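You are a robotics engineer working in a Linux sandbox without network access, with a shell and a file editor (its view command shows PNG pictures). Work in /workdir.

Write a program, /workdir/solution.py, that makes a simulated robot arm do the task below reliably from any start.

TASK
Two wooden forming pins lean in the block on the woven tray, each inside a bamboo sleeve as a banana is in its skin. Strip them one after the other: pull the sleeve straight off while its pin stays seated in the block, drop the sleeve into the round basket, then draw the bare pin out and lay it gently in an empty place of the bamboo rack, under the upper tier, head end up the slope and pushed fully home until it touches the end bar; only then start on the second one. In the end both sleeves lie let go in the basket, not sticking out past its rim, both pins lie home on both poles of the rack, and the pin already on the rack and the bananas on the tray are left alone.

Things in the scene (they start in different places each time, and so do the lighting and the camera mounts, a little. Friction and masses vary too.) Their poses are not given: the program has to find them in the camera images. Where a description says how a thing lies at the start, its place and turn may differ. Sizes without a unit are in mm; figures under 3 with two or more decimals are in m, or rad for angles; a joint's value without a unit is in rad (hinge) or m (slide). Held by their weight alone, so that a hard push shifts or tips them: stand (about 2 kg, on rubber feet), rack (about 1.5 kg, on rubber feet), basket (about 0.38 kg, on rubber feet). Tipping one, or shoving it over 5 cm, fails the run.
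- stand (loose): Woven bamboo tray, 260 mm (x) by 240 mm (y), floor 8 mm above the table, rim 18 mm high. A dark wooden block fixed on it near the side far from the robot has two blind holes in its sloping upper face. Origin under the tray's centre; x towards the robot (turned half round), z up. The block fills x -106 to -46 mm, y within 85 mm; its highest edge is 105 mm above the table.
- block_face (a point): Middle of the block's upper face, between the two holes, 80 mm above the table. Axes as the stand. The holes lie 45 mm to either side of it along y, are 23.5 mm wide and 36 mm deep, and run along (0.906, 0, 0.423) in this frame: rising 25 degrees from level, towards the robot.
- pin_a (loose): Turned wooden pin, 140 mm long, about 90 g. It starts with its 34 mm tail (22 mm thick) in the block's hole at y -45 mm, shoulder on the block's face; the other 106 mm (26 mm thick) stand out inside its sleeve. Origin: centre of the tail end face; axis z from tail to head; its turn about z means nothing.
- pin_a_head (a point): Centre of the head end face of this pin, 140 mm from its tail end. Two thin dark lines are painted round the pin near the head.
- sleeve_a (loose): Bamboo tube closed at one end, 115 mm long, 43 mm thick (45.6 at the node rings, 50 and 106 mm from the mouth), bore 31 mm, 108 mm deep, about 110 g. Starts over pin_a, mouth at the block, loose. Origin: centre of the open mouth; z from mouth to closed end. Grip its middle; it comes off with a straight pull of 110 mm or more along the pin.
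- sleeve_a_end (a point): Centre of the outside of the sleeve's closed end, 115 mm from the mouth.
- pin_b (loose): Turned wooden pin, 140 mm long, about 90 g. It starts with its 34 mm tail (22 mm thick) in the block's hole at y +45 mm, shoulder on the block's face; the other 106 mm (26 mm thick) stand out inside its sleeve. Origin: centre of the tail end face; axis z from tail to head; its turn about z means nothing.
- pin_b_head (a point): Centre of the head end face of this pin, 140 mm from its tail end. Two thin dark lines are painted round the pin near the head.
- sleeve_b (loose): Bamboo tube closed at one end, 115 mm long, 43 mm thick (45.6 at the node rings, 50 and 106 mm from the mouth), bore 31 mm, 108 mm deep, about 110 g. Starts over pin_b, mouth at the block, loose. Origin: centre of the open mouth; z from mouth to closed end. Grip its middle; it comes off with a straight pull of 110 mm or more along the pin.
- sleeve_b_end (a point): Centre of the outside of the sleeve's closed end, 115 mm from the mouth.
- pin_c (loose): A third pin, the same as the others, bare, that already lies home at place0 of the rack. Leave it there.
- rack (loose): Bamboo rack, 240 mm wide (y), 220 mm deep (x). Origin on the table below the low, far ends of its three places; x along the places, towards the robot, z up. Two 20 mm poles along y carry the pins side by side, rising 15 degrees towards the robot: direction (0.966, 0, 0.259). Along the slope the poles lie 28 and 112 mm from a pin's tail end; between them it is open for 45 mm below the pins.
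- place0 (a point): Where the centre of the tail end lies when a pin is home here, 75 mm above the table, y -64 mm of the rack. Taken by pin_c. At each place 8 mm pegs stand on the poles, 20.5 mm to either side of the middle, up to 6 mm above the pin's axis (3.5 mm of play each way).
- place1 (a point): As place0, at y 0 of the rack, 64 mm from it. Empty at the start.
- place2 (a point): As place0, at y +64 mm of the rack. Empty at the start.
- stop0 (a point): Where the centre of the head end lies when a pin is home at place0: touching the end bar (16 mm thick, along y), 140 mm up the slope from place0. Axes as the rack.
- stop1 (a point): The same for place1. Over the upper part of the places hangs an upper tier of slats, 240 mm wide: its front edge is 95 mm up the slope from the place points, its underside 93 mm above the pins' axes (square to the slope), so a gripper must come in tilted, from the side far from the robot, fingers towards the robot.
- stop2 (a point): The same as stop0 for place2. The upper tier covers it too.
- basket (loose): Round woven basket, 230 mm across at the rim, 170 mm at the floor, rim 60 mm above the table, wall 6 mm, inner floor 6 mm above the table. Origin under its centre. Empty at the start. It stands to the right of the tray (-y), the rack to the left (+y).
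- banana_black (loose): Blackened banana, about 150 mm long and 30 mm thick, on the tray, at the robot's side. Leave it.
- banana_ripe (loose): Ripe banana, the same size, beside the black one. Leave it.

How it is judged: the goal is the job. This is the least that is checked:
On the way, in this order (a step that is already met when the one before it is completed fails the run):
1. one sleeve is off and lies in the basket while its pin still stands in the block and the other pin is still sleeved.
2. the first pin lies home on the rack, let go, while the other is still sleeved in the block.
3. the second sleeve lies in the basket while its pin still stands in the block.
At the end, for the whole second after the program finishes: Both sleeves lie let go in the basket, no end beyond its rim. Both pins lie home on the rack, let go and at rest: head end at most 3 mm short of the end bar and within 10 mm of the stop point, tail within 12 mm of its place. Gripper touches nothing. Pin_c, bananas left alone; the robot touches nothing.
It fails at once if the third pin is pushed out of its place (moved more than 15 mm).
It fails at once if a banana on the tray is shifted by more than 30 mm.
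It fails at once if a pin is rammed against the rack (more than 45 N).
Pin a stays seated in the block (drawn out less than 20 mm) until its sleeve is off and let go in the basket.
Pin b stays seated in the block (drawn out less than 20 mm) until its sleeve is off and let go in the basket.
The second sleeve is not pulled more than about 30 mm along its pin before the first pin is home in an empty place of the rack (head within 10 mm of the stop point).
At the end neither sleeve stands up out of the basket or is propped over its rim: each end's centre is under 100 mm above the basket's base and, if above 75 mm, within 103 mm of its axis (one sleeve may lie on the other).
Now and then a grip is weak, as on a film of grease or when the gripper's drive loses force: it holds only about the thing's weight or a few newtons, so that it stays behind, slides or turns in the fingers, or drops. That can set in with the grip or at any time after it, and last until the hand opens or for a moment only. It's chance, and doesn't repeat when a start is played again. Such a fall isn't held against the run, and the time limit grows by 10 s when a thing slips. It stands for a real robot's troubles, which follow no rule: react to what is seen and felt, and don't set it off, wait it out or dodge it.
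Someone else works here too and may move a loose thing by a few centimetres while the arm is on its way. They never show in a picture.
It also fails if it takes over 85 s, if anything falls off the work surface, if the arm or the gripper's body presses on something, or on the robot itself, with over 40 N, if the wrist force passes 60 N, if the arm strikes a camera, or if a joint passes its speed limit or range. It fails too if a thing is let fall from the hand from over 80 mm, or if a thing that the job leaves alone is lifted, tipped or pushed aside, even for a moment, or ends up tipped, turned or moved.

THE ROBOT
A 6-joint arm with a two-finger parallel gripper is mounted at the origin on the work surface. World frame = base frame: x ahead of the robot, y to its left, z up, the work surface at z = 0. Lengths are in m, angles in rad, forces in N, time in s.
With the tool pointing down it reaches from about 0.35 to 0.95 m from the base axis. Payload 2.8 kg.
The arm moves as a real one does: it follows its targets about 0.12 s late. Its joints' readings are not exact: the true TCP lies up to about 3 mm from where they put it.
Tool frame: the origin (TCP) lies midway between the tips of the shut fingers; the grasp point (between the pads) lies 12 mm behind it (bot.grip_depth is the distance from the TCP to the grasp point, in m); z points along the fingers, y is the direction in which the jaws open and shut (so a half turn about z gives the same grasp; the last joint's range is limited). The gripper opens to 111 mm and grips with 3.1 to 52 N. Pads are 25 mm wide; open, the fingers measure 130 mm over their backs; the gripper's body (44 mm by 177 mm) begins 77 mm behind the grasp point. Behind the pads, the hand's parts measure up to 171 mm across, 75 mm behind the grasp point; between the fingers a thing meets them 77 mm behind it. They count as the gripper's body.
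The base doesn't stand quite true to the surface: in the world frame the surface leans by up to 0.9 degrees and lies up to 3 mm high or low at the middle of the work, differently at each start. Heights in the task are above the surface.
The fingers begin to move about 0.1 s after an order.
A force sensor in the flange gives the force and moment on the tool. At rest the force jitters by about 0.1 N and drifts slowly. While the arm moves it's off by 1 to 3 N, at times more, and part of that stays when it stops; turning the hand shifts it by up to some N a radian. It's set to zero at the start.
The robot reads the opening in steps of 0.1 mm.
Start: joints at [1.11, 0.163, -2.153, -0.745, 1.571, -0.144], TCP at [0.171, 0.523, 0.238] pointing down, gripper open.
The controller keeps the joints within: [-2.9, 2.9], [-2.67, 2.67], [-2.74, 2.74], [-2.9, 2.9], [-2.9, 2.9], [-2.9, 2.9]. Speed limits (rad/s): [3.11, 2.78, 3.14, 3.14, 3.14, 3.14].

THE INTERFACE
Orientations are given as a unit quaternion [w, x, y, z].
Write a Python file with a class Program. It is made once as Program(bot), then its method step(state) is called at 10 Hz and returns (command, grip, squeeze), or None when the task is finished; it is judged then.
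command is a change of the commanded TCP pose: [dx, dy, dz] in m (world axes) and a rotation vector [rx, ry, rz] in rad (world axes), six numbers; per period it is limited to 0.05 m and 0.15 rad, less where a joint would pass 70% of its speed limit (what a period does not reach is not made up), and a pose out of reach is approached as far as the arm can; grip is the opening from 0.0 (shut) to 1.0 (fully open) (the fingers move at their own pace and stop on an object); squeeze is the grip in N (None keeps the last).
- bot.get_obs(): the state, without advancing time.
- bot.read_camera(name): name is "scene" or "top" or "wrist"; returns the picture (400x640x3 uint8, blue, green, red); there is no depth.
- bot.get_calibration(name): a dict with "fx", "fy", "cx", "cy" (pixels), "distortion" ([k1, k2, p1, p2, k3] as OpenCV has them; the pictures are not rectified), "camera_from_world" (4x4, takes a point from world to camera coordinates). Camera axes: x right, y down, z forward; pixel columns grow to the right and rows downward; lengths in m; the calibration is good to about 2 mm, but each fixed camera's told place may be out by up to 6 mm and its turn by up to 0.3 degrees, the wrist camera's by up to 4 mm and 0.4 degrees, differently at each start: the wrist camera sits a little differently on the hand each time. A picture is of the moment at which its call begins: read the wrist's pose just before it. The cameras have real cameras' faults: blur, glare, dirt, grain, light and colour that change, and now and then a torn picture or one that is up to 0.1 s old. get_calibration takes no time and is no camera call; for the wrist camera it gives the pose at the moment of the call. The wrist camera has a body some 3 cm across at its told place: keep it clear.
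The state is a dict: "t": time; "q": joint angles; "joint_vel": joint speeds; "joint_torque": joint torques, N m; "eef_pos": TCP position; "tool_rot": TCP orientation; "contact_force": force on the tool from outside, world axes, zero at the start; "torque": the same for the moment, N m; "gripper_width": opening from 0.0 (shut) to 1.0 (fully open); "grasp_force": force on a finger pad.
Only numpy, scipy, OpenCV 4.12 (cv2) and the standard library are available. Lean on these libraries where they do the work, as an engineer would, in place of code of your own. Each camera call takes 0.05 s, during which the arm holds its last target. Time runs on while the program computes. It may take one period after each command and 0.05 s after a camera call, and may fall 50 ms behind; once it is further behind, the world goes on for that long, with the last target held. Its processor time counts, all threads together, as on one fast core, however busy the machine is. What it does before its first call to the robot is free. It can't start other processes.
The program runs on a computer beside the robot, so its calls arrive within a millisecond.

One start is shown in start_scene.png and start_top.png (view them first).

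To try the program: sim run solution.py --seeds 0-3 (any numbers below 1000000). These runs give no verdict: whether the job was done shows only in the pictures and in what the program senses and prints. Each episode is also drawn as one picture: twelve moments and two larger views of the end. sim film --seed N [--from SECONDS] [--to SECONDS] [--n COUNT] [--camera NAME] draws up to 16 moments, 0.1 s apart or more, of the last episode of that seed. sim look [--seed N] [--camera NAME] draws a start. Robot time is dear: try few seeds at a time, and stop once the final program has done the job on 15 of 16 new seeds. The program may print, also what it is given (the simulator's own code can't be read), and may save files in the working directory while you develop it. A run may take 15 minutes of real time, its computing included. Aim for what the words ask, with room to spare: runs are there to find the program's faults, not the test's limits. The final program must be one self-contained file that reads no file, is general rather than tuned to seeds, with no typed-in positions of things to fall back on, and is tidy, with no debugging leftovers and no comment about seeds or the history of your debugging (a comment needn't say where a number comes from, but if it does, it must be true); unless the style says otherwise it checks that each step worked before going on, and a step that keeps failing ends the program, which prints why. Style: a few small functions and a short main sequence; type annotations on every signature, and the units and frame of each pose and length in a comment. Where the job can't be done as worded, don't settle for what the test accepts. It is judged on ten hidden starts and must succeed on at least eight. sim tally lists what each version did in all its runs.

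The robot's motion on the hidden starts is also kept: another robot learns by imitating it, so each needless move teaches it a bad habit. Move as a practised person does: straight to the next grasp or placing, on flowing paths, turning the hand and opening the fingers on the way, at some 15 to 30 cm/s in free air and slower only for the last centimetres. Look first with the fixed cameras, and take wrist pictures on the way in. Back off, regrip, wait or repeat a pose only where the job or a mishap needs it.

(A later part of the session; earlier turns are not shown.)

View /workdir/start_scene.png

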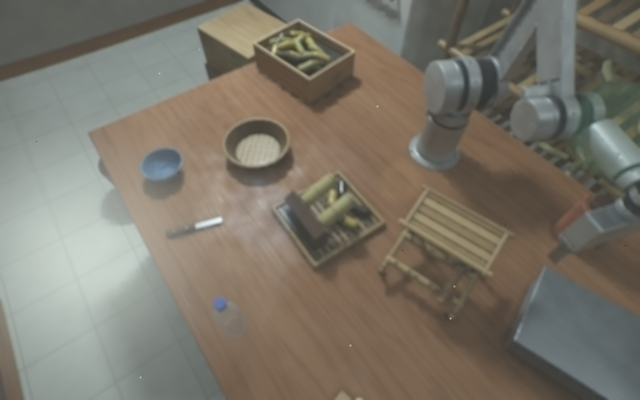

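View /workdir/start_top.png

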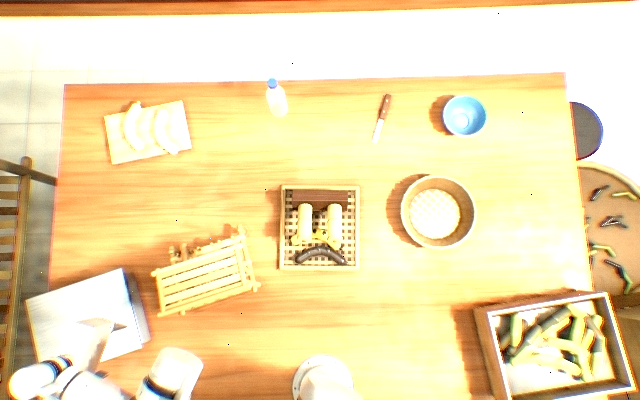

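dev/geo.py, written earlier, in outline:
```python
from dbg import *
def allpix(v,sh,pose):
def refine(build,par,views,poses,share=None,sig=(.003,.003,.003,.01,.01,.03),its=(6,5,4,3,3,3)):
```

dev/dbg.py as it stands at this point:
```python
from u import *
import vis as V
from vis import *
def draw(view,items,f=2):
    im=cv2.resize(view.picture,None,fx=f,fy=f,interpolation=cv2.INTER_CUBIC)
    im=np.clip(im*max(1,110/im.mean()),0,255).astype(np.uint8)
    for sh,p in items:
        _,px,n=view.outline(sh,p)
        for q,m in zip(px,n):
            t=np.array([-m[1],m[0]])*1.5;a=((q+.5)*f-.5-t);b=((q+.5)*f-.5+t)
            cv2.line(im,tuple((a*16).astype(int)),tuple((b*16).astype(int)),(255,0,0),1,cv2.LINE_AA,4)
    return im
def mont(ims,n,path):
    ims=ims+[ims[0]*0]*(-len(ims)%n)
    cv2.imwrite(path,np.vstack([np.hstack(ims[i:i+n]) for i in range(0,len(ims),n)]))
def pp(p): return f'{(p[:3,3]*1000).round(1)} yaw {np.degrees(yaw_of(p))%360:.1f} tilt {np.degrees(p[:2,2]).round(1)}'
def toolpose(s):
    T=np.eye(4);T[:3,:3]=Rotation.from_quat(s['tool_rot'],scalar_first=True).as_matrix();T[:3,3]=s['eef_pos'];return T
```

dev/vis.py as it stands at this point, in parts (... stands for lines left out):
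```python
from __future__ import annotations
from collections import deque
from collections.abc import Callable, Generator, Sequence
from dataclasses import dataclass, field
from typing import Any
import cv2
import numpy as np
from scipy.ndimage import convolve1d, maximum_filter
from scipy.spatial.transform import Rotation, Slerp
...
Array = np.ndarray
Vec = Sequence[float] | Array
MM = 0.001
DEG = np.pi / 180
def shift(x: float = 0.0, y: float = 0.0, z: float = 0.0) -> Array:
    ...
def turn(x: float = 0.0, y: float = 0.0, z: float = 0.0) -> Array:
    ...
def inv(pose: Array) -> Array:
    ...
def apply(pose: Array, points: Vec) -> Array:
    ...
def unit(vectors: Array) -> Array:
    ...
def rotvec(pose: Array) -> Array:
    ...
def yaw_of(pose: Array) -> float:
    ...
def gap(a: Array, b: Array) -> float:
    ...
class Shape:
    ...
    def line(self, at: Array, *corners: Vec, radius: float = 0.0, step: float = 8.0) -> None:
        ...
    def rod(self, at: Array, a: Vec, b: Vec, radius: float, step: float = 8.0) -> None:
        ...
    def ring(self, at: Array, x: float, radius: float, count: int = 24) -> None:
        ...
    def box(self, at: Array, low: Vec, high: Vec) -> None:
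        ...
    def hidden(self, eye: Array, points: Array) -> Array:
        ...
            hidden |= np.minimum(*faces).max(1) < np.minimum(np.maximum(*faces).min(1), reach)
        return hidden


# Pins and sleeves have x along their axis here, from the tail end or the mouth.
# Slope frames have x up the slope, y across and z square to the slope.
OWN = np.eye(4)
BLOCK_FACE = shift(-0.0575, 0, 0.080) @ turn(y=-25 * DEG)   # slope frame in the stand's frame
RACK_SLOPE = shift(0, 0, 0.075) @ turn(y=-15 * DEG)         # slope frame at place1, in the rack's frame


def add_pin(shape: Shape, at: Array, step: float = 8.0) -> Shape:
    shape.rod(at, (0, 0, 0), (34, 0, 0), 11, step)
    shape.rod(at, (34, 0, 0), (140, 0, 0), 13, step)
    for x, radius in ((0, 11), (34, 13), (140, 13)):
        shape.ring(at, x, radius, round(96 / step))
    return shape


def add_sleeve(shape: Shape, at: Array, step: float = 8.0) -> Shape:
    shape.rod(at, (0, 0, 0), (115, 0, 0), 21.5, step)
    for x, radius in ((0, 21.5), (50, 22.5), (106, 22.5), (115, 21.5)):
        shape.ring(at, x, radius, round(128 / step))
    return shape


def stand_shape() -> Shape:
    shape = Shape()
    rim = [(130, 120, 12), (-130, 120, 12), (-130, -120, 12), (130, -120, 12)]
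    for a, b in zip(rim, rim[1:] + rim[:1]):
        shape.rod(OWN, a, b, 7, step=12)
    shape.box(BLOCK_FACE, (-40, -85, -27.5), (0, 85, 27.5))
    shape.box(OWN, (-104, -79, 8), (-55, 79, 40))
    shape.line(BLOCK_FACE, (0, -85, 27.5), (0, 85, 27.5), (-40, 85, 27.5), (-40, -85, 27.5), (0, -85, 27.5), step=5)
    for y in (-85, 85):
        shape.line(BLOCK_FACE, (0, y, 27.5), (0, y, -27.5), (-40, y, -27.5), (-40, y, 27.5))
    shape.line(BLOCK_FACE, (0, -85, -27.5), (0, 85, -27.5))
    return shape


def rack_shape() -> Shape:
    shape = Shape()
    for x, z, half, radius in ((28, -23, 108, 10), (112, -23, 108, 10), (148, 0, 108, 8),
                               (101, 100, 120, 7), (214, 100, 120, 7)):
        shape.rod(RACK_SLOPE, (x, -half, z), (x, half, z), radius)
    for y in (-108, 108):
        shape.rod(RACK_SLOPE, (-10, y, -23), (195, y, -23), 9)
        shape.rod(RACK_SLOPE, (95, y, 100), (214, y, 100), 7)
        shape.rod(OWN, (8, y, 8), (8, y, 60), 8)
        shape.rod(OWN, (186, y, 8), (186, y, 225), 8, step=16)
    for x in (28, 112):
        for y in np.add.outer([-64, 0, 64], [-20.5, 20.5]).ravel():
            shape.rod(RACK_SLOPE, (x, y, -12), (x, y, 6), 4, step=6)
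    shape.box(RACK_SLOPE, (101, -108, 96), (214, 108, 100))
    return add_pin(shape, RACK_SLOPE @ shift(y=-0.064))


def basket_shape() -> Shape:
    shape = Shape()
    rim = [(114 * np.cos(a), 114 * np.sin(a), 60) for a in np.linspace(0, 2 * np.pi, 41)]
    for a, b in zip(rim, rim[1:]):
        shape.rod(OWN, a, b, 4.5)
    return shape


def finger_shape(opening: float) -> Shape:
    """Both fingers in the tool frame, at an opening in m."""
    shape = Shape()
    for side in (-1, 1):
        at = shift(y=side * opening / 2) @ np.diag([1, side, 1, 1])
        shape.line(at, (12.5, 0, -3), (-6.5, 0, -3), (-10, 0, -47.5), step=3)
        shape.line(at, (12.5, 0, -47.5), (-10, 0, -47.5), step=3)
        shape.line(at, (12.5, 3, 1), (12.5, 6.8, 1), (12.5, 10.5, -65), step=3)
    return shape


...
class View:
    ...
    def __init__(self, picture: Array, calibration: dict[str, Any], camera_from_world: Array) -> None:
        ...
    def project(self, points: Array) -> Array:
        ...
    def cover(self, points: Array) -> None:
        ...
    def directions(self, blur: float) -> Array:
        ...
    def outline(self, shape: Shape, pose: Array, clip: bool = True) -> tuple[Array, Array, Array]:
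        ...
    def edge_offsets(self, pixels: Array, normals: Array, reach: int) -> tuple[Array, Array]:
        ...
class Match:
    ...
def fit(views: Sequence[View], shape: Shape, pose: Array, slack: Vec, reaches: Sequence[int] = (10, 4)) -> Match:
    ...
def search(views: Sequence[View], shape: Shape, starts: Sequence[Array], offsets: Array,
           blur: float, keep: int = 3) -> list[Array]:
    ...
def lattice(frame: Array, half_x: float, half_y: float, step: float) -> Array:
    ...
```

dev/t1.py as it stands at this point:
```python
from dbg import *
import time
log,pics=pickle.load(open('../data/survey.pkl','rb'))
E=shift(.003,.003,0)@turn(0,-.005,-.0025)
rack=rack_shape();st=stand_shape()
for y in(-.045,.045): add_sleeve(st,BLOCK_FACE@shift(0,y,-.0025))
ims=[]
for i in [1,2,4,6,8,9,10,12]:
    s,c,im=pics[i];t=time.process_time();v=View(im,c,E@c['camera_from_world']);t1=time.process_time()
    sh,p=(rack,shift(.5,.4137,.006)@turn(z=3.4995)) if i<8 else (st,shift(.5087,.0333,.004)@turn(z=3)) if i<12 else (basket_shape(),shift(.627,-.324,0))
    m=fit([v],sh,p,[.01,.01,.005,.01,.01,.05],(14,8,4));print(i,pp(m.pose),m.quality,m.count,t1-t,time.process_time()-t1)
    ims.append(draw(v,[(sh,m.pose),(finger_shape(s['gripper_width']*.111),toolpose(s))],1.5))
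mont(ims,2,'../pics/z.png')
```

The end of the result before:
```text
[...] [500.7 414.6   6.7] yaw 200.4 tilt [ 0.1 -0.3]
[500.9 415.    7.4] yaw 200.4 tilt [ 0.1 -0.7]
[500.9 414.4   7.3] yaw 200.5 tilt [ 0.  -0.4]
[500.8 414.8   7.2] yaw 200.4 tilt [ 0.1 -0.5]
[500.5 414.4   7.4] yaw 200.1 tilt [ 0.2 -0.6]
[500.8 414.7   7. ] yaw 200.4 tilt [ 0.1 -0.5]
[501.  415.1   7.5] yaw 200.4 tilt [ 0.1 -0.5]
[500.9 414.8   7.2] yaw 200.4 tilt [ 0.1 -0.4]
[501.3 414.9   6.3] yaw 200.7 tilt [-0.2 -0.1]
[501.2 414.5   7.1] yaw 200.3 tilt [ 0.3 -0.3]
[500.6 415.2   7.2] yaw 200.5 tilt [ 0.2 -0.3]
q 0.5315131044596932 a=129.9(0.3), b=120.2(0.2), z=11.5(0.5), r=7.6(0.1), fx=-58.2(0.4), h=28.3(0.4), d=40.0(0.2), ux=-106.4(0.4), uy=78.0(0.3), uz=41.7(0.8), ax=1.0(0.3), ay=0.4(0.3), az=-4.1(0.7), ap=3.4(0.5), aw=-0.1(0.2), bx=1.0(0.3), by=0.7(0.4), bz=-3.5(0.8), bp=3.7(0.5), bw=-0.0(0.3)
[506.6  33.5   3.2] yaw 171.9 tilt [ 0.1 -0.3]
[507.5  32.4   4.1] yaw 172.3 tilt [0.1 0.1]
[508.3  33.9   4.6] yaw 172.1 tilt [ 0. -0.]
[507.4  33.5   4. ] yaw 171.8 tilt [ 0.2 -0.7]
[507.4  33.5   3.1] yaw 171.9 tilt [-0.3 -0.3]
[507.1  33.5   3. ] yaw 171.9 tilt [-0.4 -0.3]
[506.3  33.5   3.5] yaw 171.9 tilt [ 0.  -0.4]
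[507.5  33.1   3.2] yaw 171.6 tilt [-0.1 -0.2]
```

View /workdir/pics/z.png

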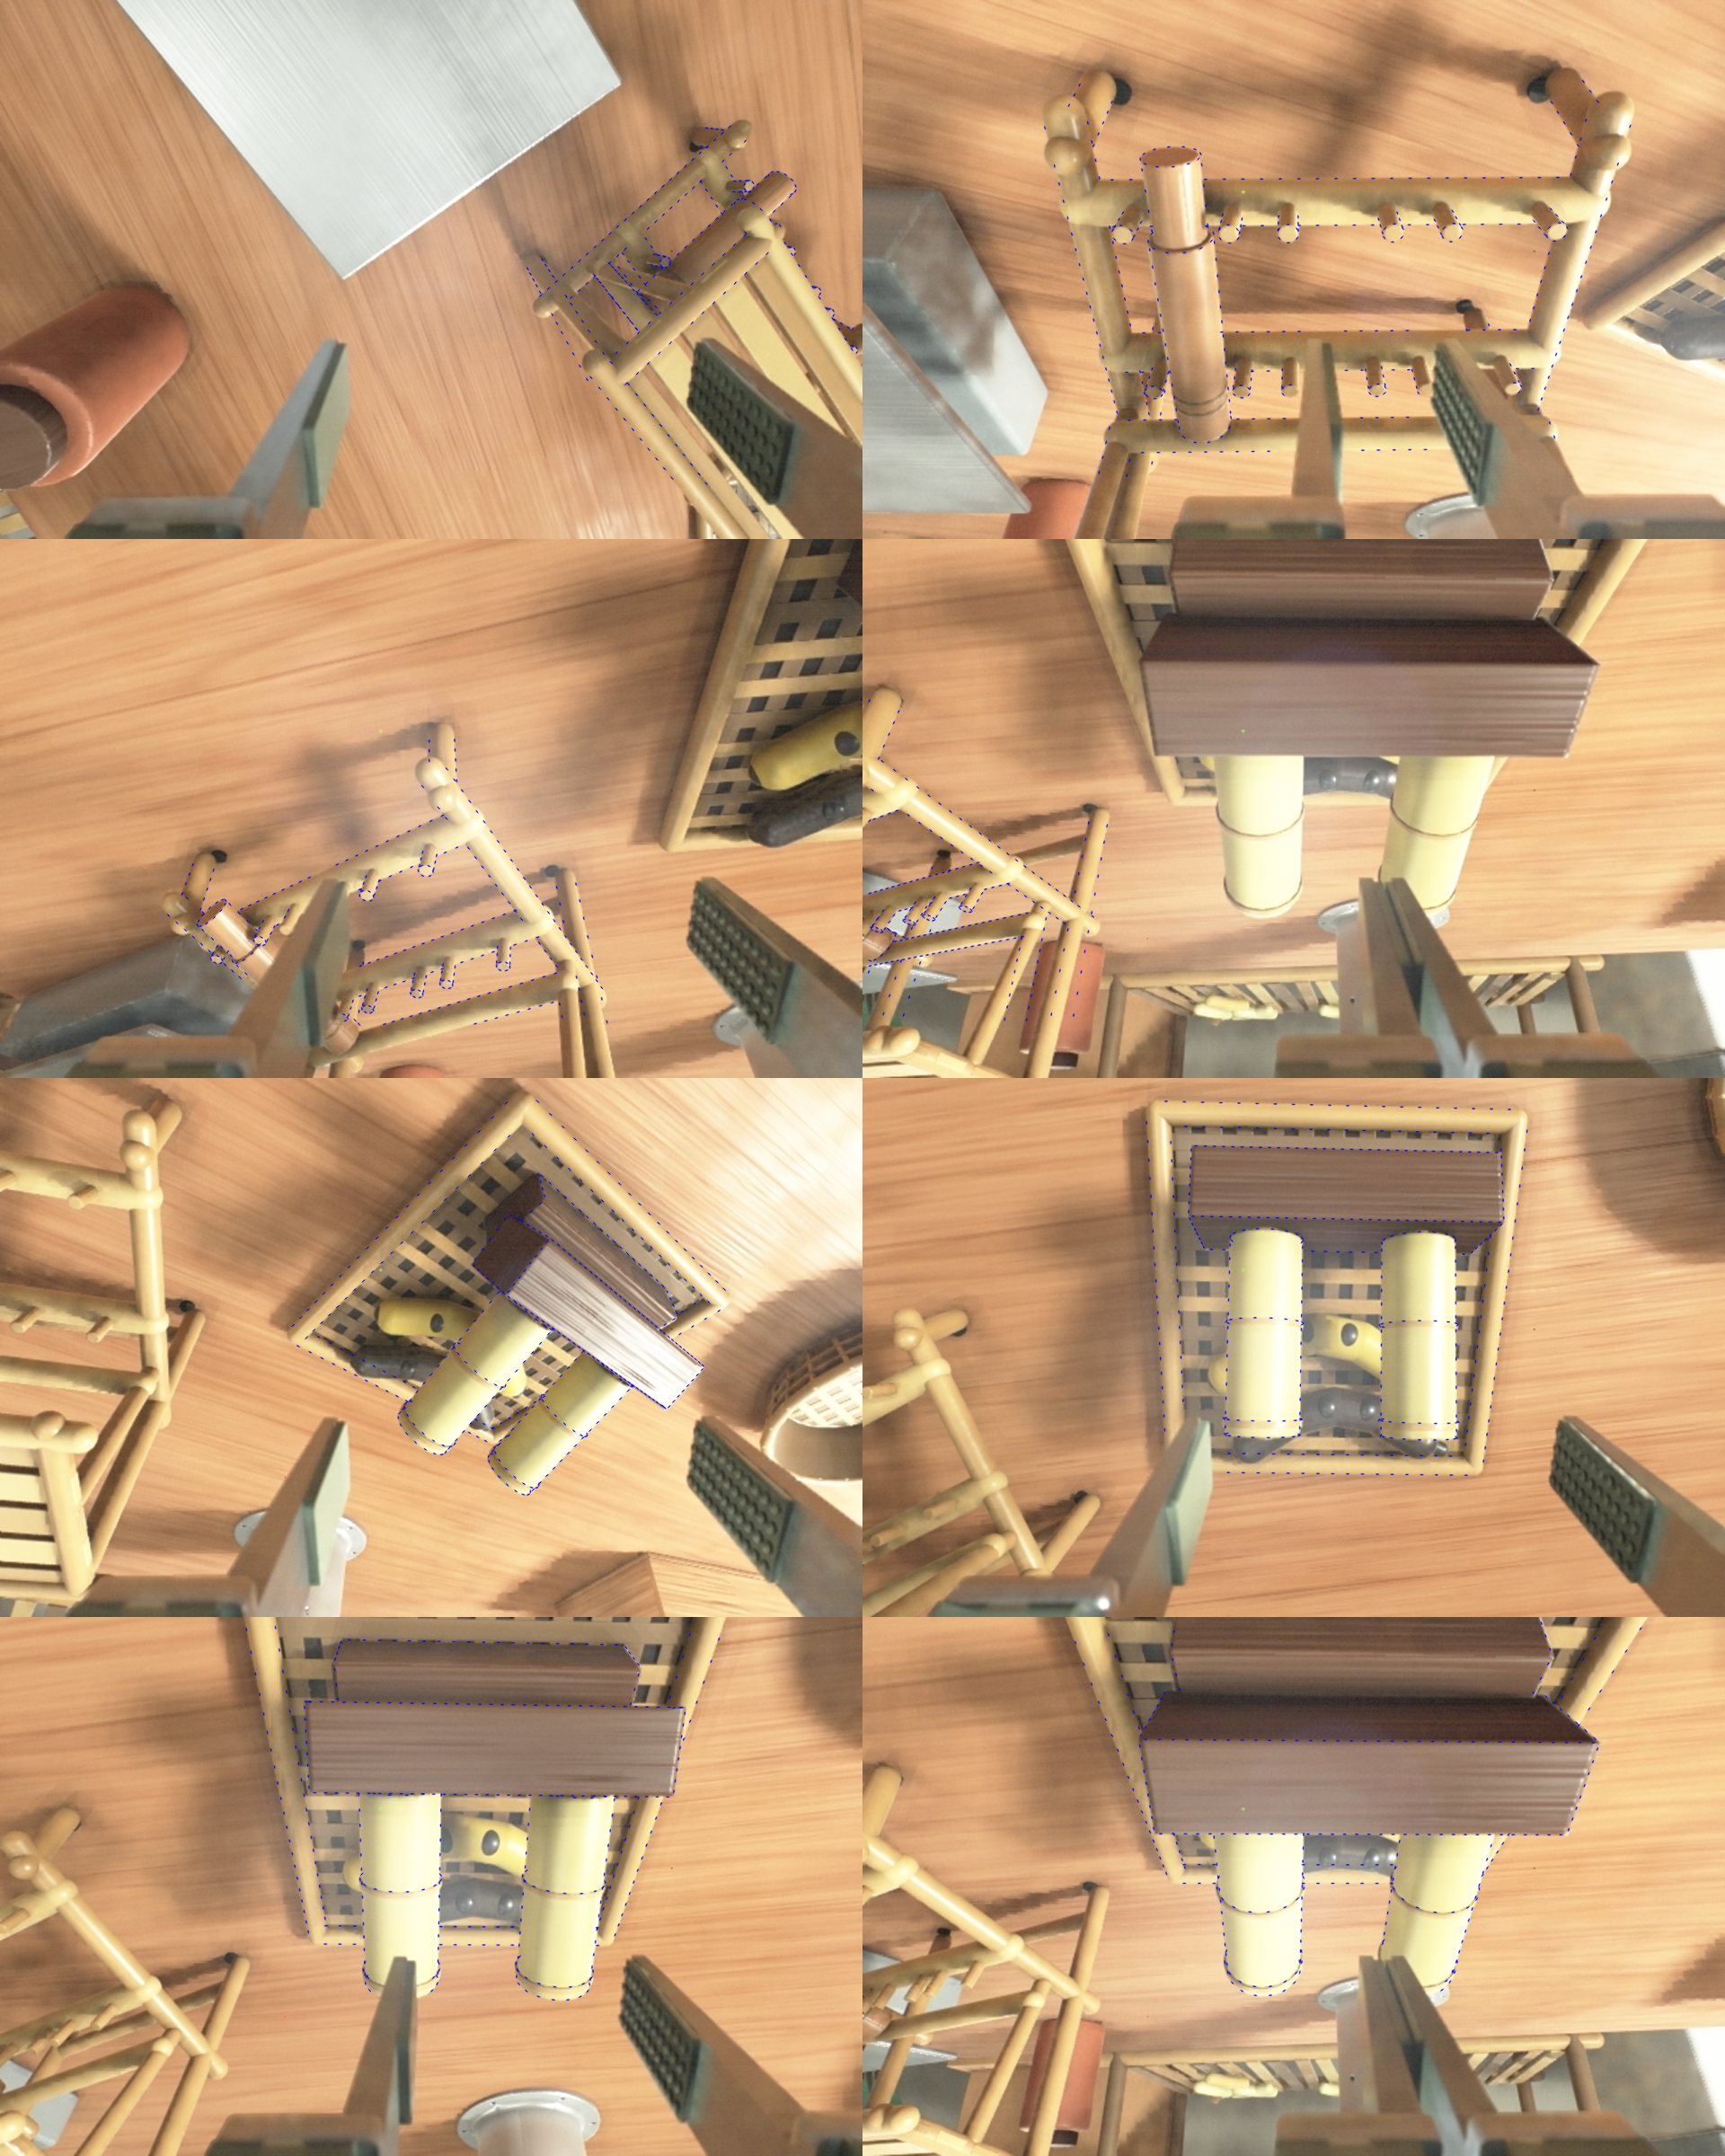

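```bash
cd /workdir/dev; python3 - <<'E'
s=open('vis.py').read()
a=s.index('def stand_shape');b=s.index('def finger_shape')
s=s[:a]+'''def stand_shape() -> Shape:
    shape = Shape()
    rim = [(130, 120, 11.5), (-130, 120, 11.5), (-130, -120, 11.5), (130, -120, 11.5)]
    for a, b in zip(rim, rim[1:] + rim[:1]):
        shape.rod(OWN, a, b, 7.5, step=12)
    shape.box(BLOCK_FACE, (-40, -85, -28), (0, 85, 28))
    shape.line(BLOCK_FACE, (0, -85, 28), (0, 85, 28), (-40, 85, 28), (-40, -85, 28), (0, -85, 28), step=5)
    shape.line(BLOCK_FACE, (0, -85, 28), (0, -85, -28), (0, 85, -28), (0, 85, 28))
    shape.box(OWN, (-106, -78, 8), (-55, 78, 42))
    shape.line(OWN, (-60, 78, 42), (-106, 78, 42), (-106, 78, 9), (-106, -78, 9), (-106, -78, 42), (-60, -78, 42))
    return shape


def rack_shape() -> Shape:
    shape = Shape()
    for x, z, half, radius in ((28, -23, 108, 10), (112, -23, 108, 10), (148, 0, 108, 8),
                               (101, 101, 120, 6.5), (215, 101, 120, 6.5)):   # poles, end bar, tier
        shape.rod(RACK_SLOPE, (x, -half, z), (x, half, z), radius)
    for y in (-108, 108):   # side rails and legs
        shape.rod(RACK_SLOPE, (-10, y, -23), (195, y, -23), 8)
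        shape.rod(RACK_SLOPE, (95, y, 100), (215, y, 100), 7)
        shape.rod(OWN, (8, y, 8), (8, y, 60), 7.5)
        shape.rod(OWN, (184, y, 8), (184, y, 225), 7.5, step=16)
        shape.rod(OWN, (145, y, 105), (147, y, 205), 6.5, step=16)
    for x in (28, 112):   # pegs
        for y in np.add.outer([-64, 0, 64], [-20.5, 20.5]).ravel():
            shape.rod(RACK_SLOPE, (x, y, -12), (x, y, 6), 4, step=6)
    shape.box(RACK_SLOPE, (101, -108, 96), (215, 108, 100))
    return add_pin(shape, RACK_SLOPE @ shift(y=-0.064) @ PIN_HOME)


def basket_shape() -> Shape:
    shape = Shape()
    rim = [(112 * np.cos(a), 112 * np.sin(a), 60) for a in np.linspace(0, 2 * np.pi, 41)]
    for a, b in zip(rim, rim[1:]):
        shape.rod(OWN, a, b, 4.5)
    return shape


'''+s[b:]
s=s.replace("shift(-0.0575, 0, 0.080)","shift(-0.058, 0, 0.080)").replace("\n\n\ndef add_pin","""
PIN_HOME = shift(z=-0.0025) @ turn(y=-1.2 * DEG)            # a pin on the poles, in its place's slope frame
SLEEVE_SEAT = shift(0.001, 0, -0.0038) @ turn(y=3.5 * DEG)  # a sleeve sagging on its pin, in its hole's slope frame


def add_pin""")
open('vis.py','w').write(s)
E
cat > t3.py <<'E'
from geo import *
log,pics=pickle.load(open('../data/survey.pkl','rb'))
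D=[pickle.load(open(f,'rb')) for f in sorted(glob.glob('../data/start_*'))]
it=[(s,c,im,0) for s,c,im in pics]+[(d['st'],d['wrist'][0],im,k) for k,d in enumerate(D) for im in d['wrist'][1] if k]
vs=[View(im,c,c['camera_from_world']@toolpose(s)) for s,c,im,k in it];W=[s['gripper_width']*.111 for s,*_ in it];share=[k for *_,k in it]
poses=[]
for k in range(12):
    i=share.index(k);sh=finger_shape(W[i]);c=search([vs[i]],sh,[OWN],lattice(OWN,.007,.007,.001),1.5,1)[0]
    m=fit([vs[i]],sh,c,[.003]*3+[.002]*3,(5,3));print(pp(m.pose),m.quality);poses.append(m.pose)
def fing(p,i):
    s=Shape()
    for side,k in((-1,'l'),(1,'r')):
        at=shift(y=side*W[i]/2)@np.diag([1,side,1,1]);y=p['y'+k]
        s.line(at,(p['x0'],y,p['z0']),(p['x1'],y,p['z0']),(p['x2'],y,p['z1']),(p['x3'],y,p['z1']),step=3)
        s.line(at,(p['x0'],y,p['z0']),(p['x3'],y,p['z1']),step=3)
        s.line(at,(12.5,3,p['tz']),(12.5,p['ty'],p['tz']),(12.5,p['by'],-65),step=3)
    return s
p,ps=refine(fing,dict(yl=-.5,yr=-.5,x0=12.5,x1=-6.5,x2=-10,x3=12.5,z0=-3,z1=-47.5,tz=1,ty=6.8,by=10.5),vs,poses,share,(.003,.003,.003,.003,.003,.003),(4,3,3,3))
for q in ps: print(pp(q))
print(np.mean([q[:3,3] for q in ps],0),np.std([q[:3,3] for q in ps],0))
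mont([draw(vs[i],[(fing(p,i),ps[share[i]])],3)[700:,450:] for i in (0,6,10,12,13,17,25,27)],2,'../pics/z.png')
E
OPENBLAS_NUM_THREADS=1 python3 t3.py
cat > t4.py <<'E'
from dbg import *
import time
D=[pickle.load(open(f,'rb')) for f in sorted(glob.glob('../data/start_*'))]
rack=rack_shape();st=stand_shape();bs=basket_shape()
for y in(-.045,.045): add_sleeve(st,BLOCK_FACE@shift(0,y,0)@SLEEVE_SEAT)
def locate(vs,sh,x,y,hx,hy,yaws):
    c=search(vs,sh,[shift(x,y)@turn(z=a) for a in yaws],lattice(OWN,hx,hy,.008),1.5,4)
    ms=sorted([fit(vs,sh,p,[.01,.01,.005,.008,.008,.08],(4,3)) for p in c],key=lambda m:-m.quality)
    print('  ',pp(ms[0].pose),[round(m.quality,2) for m in ms],[round(fit([v],sh,ms[0].pose,[.004]*6,(3,)).quality,2) for v in vs]);return ms[0].pose
ims=[]
for d in D:
    t=time.process_time()
    vs=[View(d[c][1][0],d[c][0],d[c][0]['camera_from_world']) for c in('scene','top')]
    Y=np.pi+np.radians(np.arange(-30,31,5))
    s=locate(vs,st,.6,0,.2,.25,Y);x,y=s[:2,3]
    r=locate(vs,rack,x,y+.4,.2,.18,Y+.3);b=locate(vs,bs,x,y-.4,.25,.2,[0])
    print(time.process_time()-t)
    ims.append(draw(vs[0],[(st,s),(rack,r),(bs,b)],1.5)[130:550,250:830])
mont(ims,3,'../pics/z2.png')
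E
OPENBLAS_NUM_THREADS=1 python3 t4.py
```

View /workdir/pics/z.png

View /workdir/pics/z2.png

```text
[-2.7  2.6  0.7] yaw 360.0 tilt [-0.  0.] 0.477442840997052
[-2.8 -0.8  1.2] yaw 0.0 tilt [-0.  0.] 0.48087068987627674
[-3.5  2.4  1.7] yaw 0.0 tilt [-0.  0.] 0.45182014868430437
[-2.  -1.2  1. ] yaw 360.0 tilt [-0.  0.] 0.43763312731251547
[-0.2  1.5 -0.2] yaw 360.0 tilt [-0.  0.] 0.4427292751298105
[-3.6  1.7  0.8] yaw 0.0 tilt [-0.  0.] 0.44685615367224435
[0.9 2.1 0.8] yaw 0.1 tilt [-0.  0.] 0.36788422124653103
[2.2 2.5 1.8] yaw 0.1 tilt [-0.  0.] 0.39744144481763066
[-0.5  2.8 -1.4] yaw 360.0 tilt [-0.  0.] 0.4358152352041774
[-1.5 -0.1 -0.2] yaw 360.0 tilt [-0.  0.] 0.4935719077281064
[-0.4  0.5 -1.8] yaw 0.0 tilt [-0.  0.] 0.500323424957023
[-0.5  3.1  1.2] yaw 0.0 tilt [-0.   0.1] 0.4308181008380842
q 0.6659041551666708 yl=-0.2(0.1), yr=1.1(0.1), x0=12.3(0.2), x1=-11.8(0.2), x2=-11.8(0.2), x3=11.9(0.2), z0=-0.3(0.7), z1=-48.0(0.7), tz=0.3(0.8), ty=6.9(0.1), by=10.8(0.1)
[-2.8  2.6 -0.3] yaw 359.7 tilt [-0.  -0.1]
[-3.1 -1.2  2.6] yaw 359.8 tilt [-0.  -0.1]
[-3.7  2.8  2.1] yaw 0.1 tilt [-0.1  0.2]
[-2.7 -1.4  0.7] yaw 359.9 tilt [-0.1 -0. ]
[-0.5  1.5 -0.8] yaw 359.9 tilt [-0.1 -0. ]
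[-3.7  2.1  1.2] yaw 0.1 tilt [-0.   0.2]
[0.2 1.7 2.3] yaw 0.0 tilt [-0.1 -0. ]
[1.9 2.3 3.2] yaw 0.1 tilt [-0.1 -0. ]
[-0.7  2.7 -2.1] yaw 359.8 tilt [-0.  0.]
[-1.7  0.1 -0.2] yaw 360.0 tilt [-0.   0.1]
[-0.8  0.4 -0.3] yaw 359.8 tilt [-0.1  0.1]
[-0.5  3.2  0.2] yaw 0.1 tilt [0.  0.1]
[-0.0015  0.0014  0.0007] [0.0016 0.0015 0.0015]
   [512.4  31.1  10. ] yaw 171.6 tilt [-0.7  0.2] [0.3, 0.21, 0.19, 0.15] [0.22, 0.42]
   [508.9 414.6   4. ] yaw 200.1 tilt [-0.2 -0.6] [0.29, 0.26, 0.18, 0.15] [0.26, 0.35]
   [ 634.  -326.2   -1.1] yaw 359.9 tilt [-0.1  0.1] [0.55, 0.15, 0.13, 0.1] [0.32, 0.83]
0.593755258
   [587.5 -24.8  -3.2] yaw 174.2 tilt [-0.1  0.2] [0.47, 0.26, 0.24, 0.19] [0.38, 0.57]
   [556.4 336.1   0.2] yaw 201.5 tilt [ 0.1 -0.4] [0.39, 0.25, 0.2, 0.11] [0.38, 0.41]
   [ 598.4 -397.9  -12.5] yaw 359.9 tilt [0.  0.3] [0.51, 0.18, 0.16, 0.1] [0.41, 0.69]
0.623338489
   [483.4 -46.9  -2.9] yaw 172.5 tilt [-0.1 -0.1] [0.32, 0.26, 0.21, 0.19] [0.38, 0.39]
   [465.6 324.1  -4.1] yaw 191.7 tilt [-0.2 -0.3] [0.37, 0.29, 0.14, 0.1] [0.38, 0.45]
   [ 495.5 -420.3    0.6] yaw 0.1 tilt [0.  0.1] [0.18, 0.11, 0.07, 0.06] [0.38, 0.02]
0.6056334489999999
   [531.2  48.6  -0.4] yaw 188.4 tilt [0.3 0.3] [0.34, 0.23, 0.19, 0.18] [0.31, 0.45]
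   [505.9 377.5  -2.7] yaw 195.8 tilt [0.2 0. ] [0.3, 0.2, 0.19, 0.16] [0.32, 0.32]
   [ 569.6 -250.2   -5.1] yaw 0.0 tilt [0.1 0.2] [0.42, 0.1, 0.07, 0.07] [0.52, 0.77]
0.5670676759999997
   [560.6 -88.3  -4.7] yaw 181.6 tilt [-0.3  0.2] [0.47, 0.31, 0.29, 0.2] [0.43, 0.53]
   [541.4 280.5  -1.1] yaw 192.2 tilt [-0.4 -0.2] [0.38, 0.17, 0.15, 0.14] [0.4, 0.36]
   [ 450.5 -421.8   -9.3] yaw 360.0 tilt [-0.  -0.1] [0.37, 0.18, 0.14, 0.06] [0.35, 0.57]
0.6679579170000003
   [555.5  37.8   3.6] yaw 182.5 tilt [-0.2 -0.1] [0.32, 0.3, 0.25, 0.23] [0.42, 0.52]
   [534.4 397.4   0.1] yaw 192.8 tilt [-0.1 -0.3] [0.33, 0.21, 0.16, 0.12] [0.36, 0.31]
   [ 571.5 -236.7   -6.6] yaw 360.0 tilt [-0.1 -0. ] [0.4, 0.12, 0.08, 0.07] [0.43, 0.37]
0.5379558799999997
   [533.8 -38.1   4.8] yaw 173.0 tilt [-0.2  0.4] [0.44, 0.26, 0.23, 0.21] [0.38, 0.56]
   [506.  314.8   5.2] yaw 191.5 tilt [ 0.6 -0.4] [0.36, 0.22, 0.1, 0.1] [0.38, 0.35]
   [ 542.7 -323.4   -5. ] yaw 0.1 tilt [0.  0.2] [0.55, 0.18, 0.08, 0.07] [0.36, 0.73]
0.6379379939999996
   [552.4 -56.1   4.2] yaw 176.2 tilt [ 0.5 -0.2] [0.35, 0.25, 0.22, 0.2] [0.27, 0.48]
   [503.1 286.4   6.9] yaw 190.5 tilt [-0.1 -0.9] [0.34, 0.34, 0.24, 0.21] [0.28, 0.44]
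   [ 573.1 -334.1  -10.3] yaw 0.1 tilt [-0.1  0.1] [0.53, 0.12, 0.09, 0.09] [0.34, 0.81]
0.5499502279999993
   [498.6 -22.4  -5.4] yaw 178.5 tilt [0.1 0.1] [0.41, 0.27, 0.26, 0.26] [0.43, 0.55]
   [508.2 349.6   0.8] yaw 194.7 tilt [-0.  -0.3] [0.36, 0.23, 0.16, 0.11] [0.39, 0.34]
   [ 581.3 -333.4   -9.4] yaw 0.1 tilt [-0.   0.5] [0.46, 0.19, 0.08, 0.06] [0.43, 0.65]
0.5593588519999999
   [515.7  -8.3  -3. ] yaw 185.0 tilt [0.2 0.4] [0.45, 0.28, 0.24, 0.21] [0.47, 0.51]
   [528.  328.   -1.3] yaw 194.6 tilt [ 0.2 -0.3] [0.37, 0.21, 0.16, 0.1] [0.38, 0.38]
   [ 370.7 -279.2   -7.4] yaw 0.1 tilt [0.2 0.5] [0.52, 0.11, 0.08, 0.08] [0.43, 0.71]
0.584469994
   [584.   56.3   3.5] yaw 175.5 tilt [-0.4  0.1] [0.46, 0.29, 0.23, 0.17] [0.41, 0.58]
   [553.3 409.2   4.5] yaw 201.6 tilt [-0.3 -0.3] [0.37, 0.16, 0.12, 0.11] [0.38, 0.37]
   [ 538.8 -390.2   -5.5] yaw 359.7 tilt [ 0.1 -0.1] [0.49, 0.19, 0.18, 0.1] [0.48, 0.76]
0.56388908
   [589.3  14.6  -2.8] yaw 185.2 tilt [0.8 0.4] [0.38, 0.22, 0.18, 0.1] [0.41, 0.36]
   [571.6 395.5  -3.8] yaw 202.6 tilt [-0.3 -0.6] [0.28, 0.22, 0.15, 0.11] [0.32, 0.25]
   [ 426.  -267.6   -4.9] yaw 0.0 tilt [ 0.  -0.2] [0.3, 0.15, 0.08, 0.07] [0.31, 0.43]
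0.5660605409999997
```

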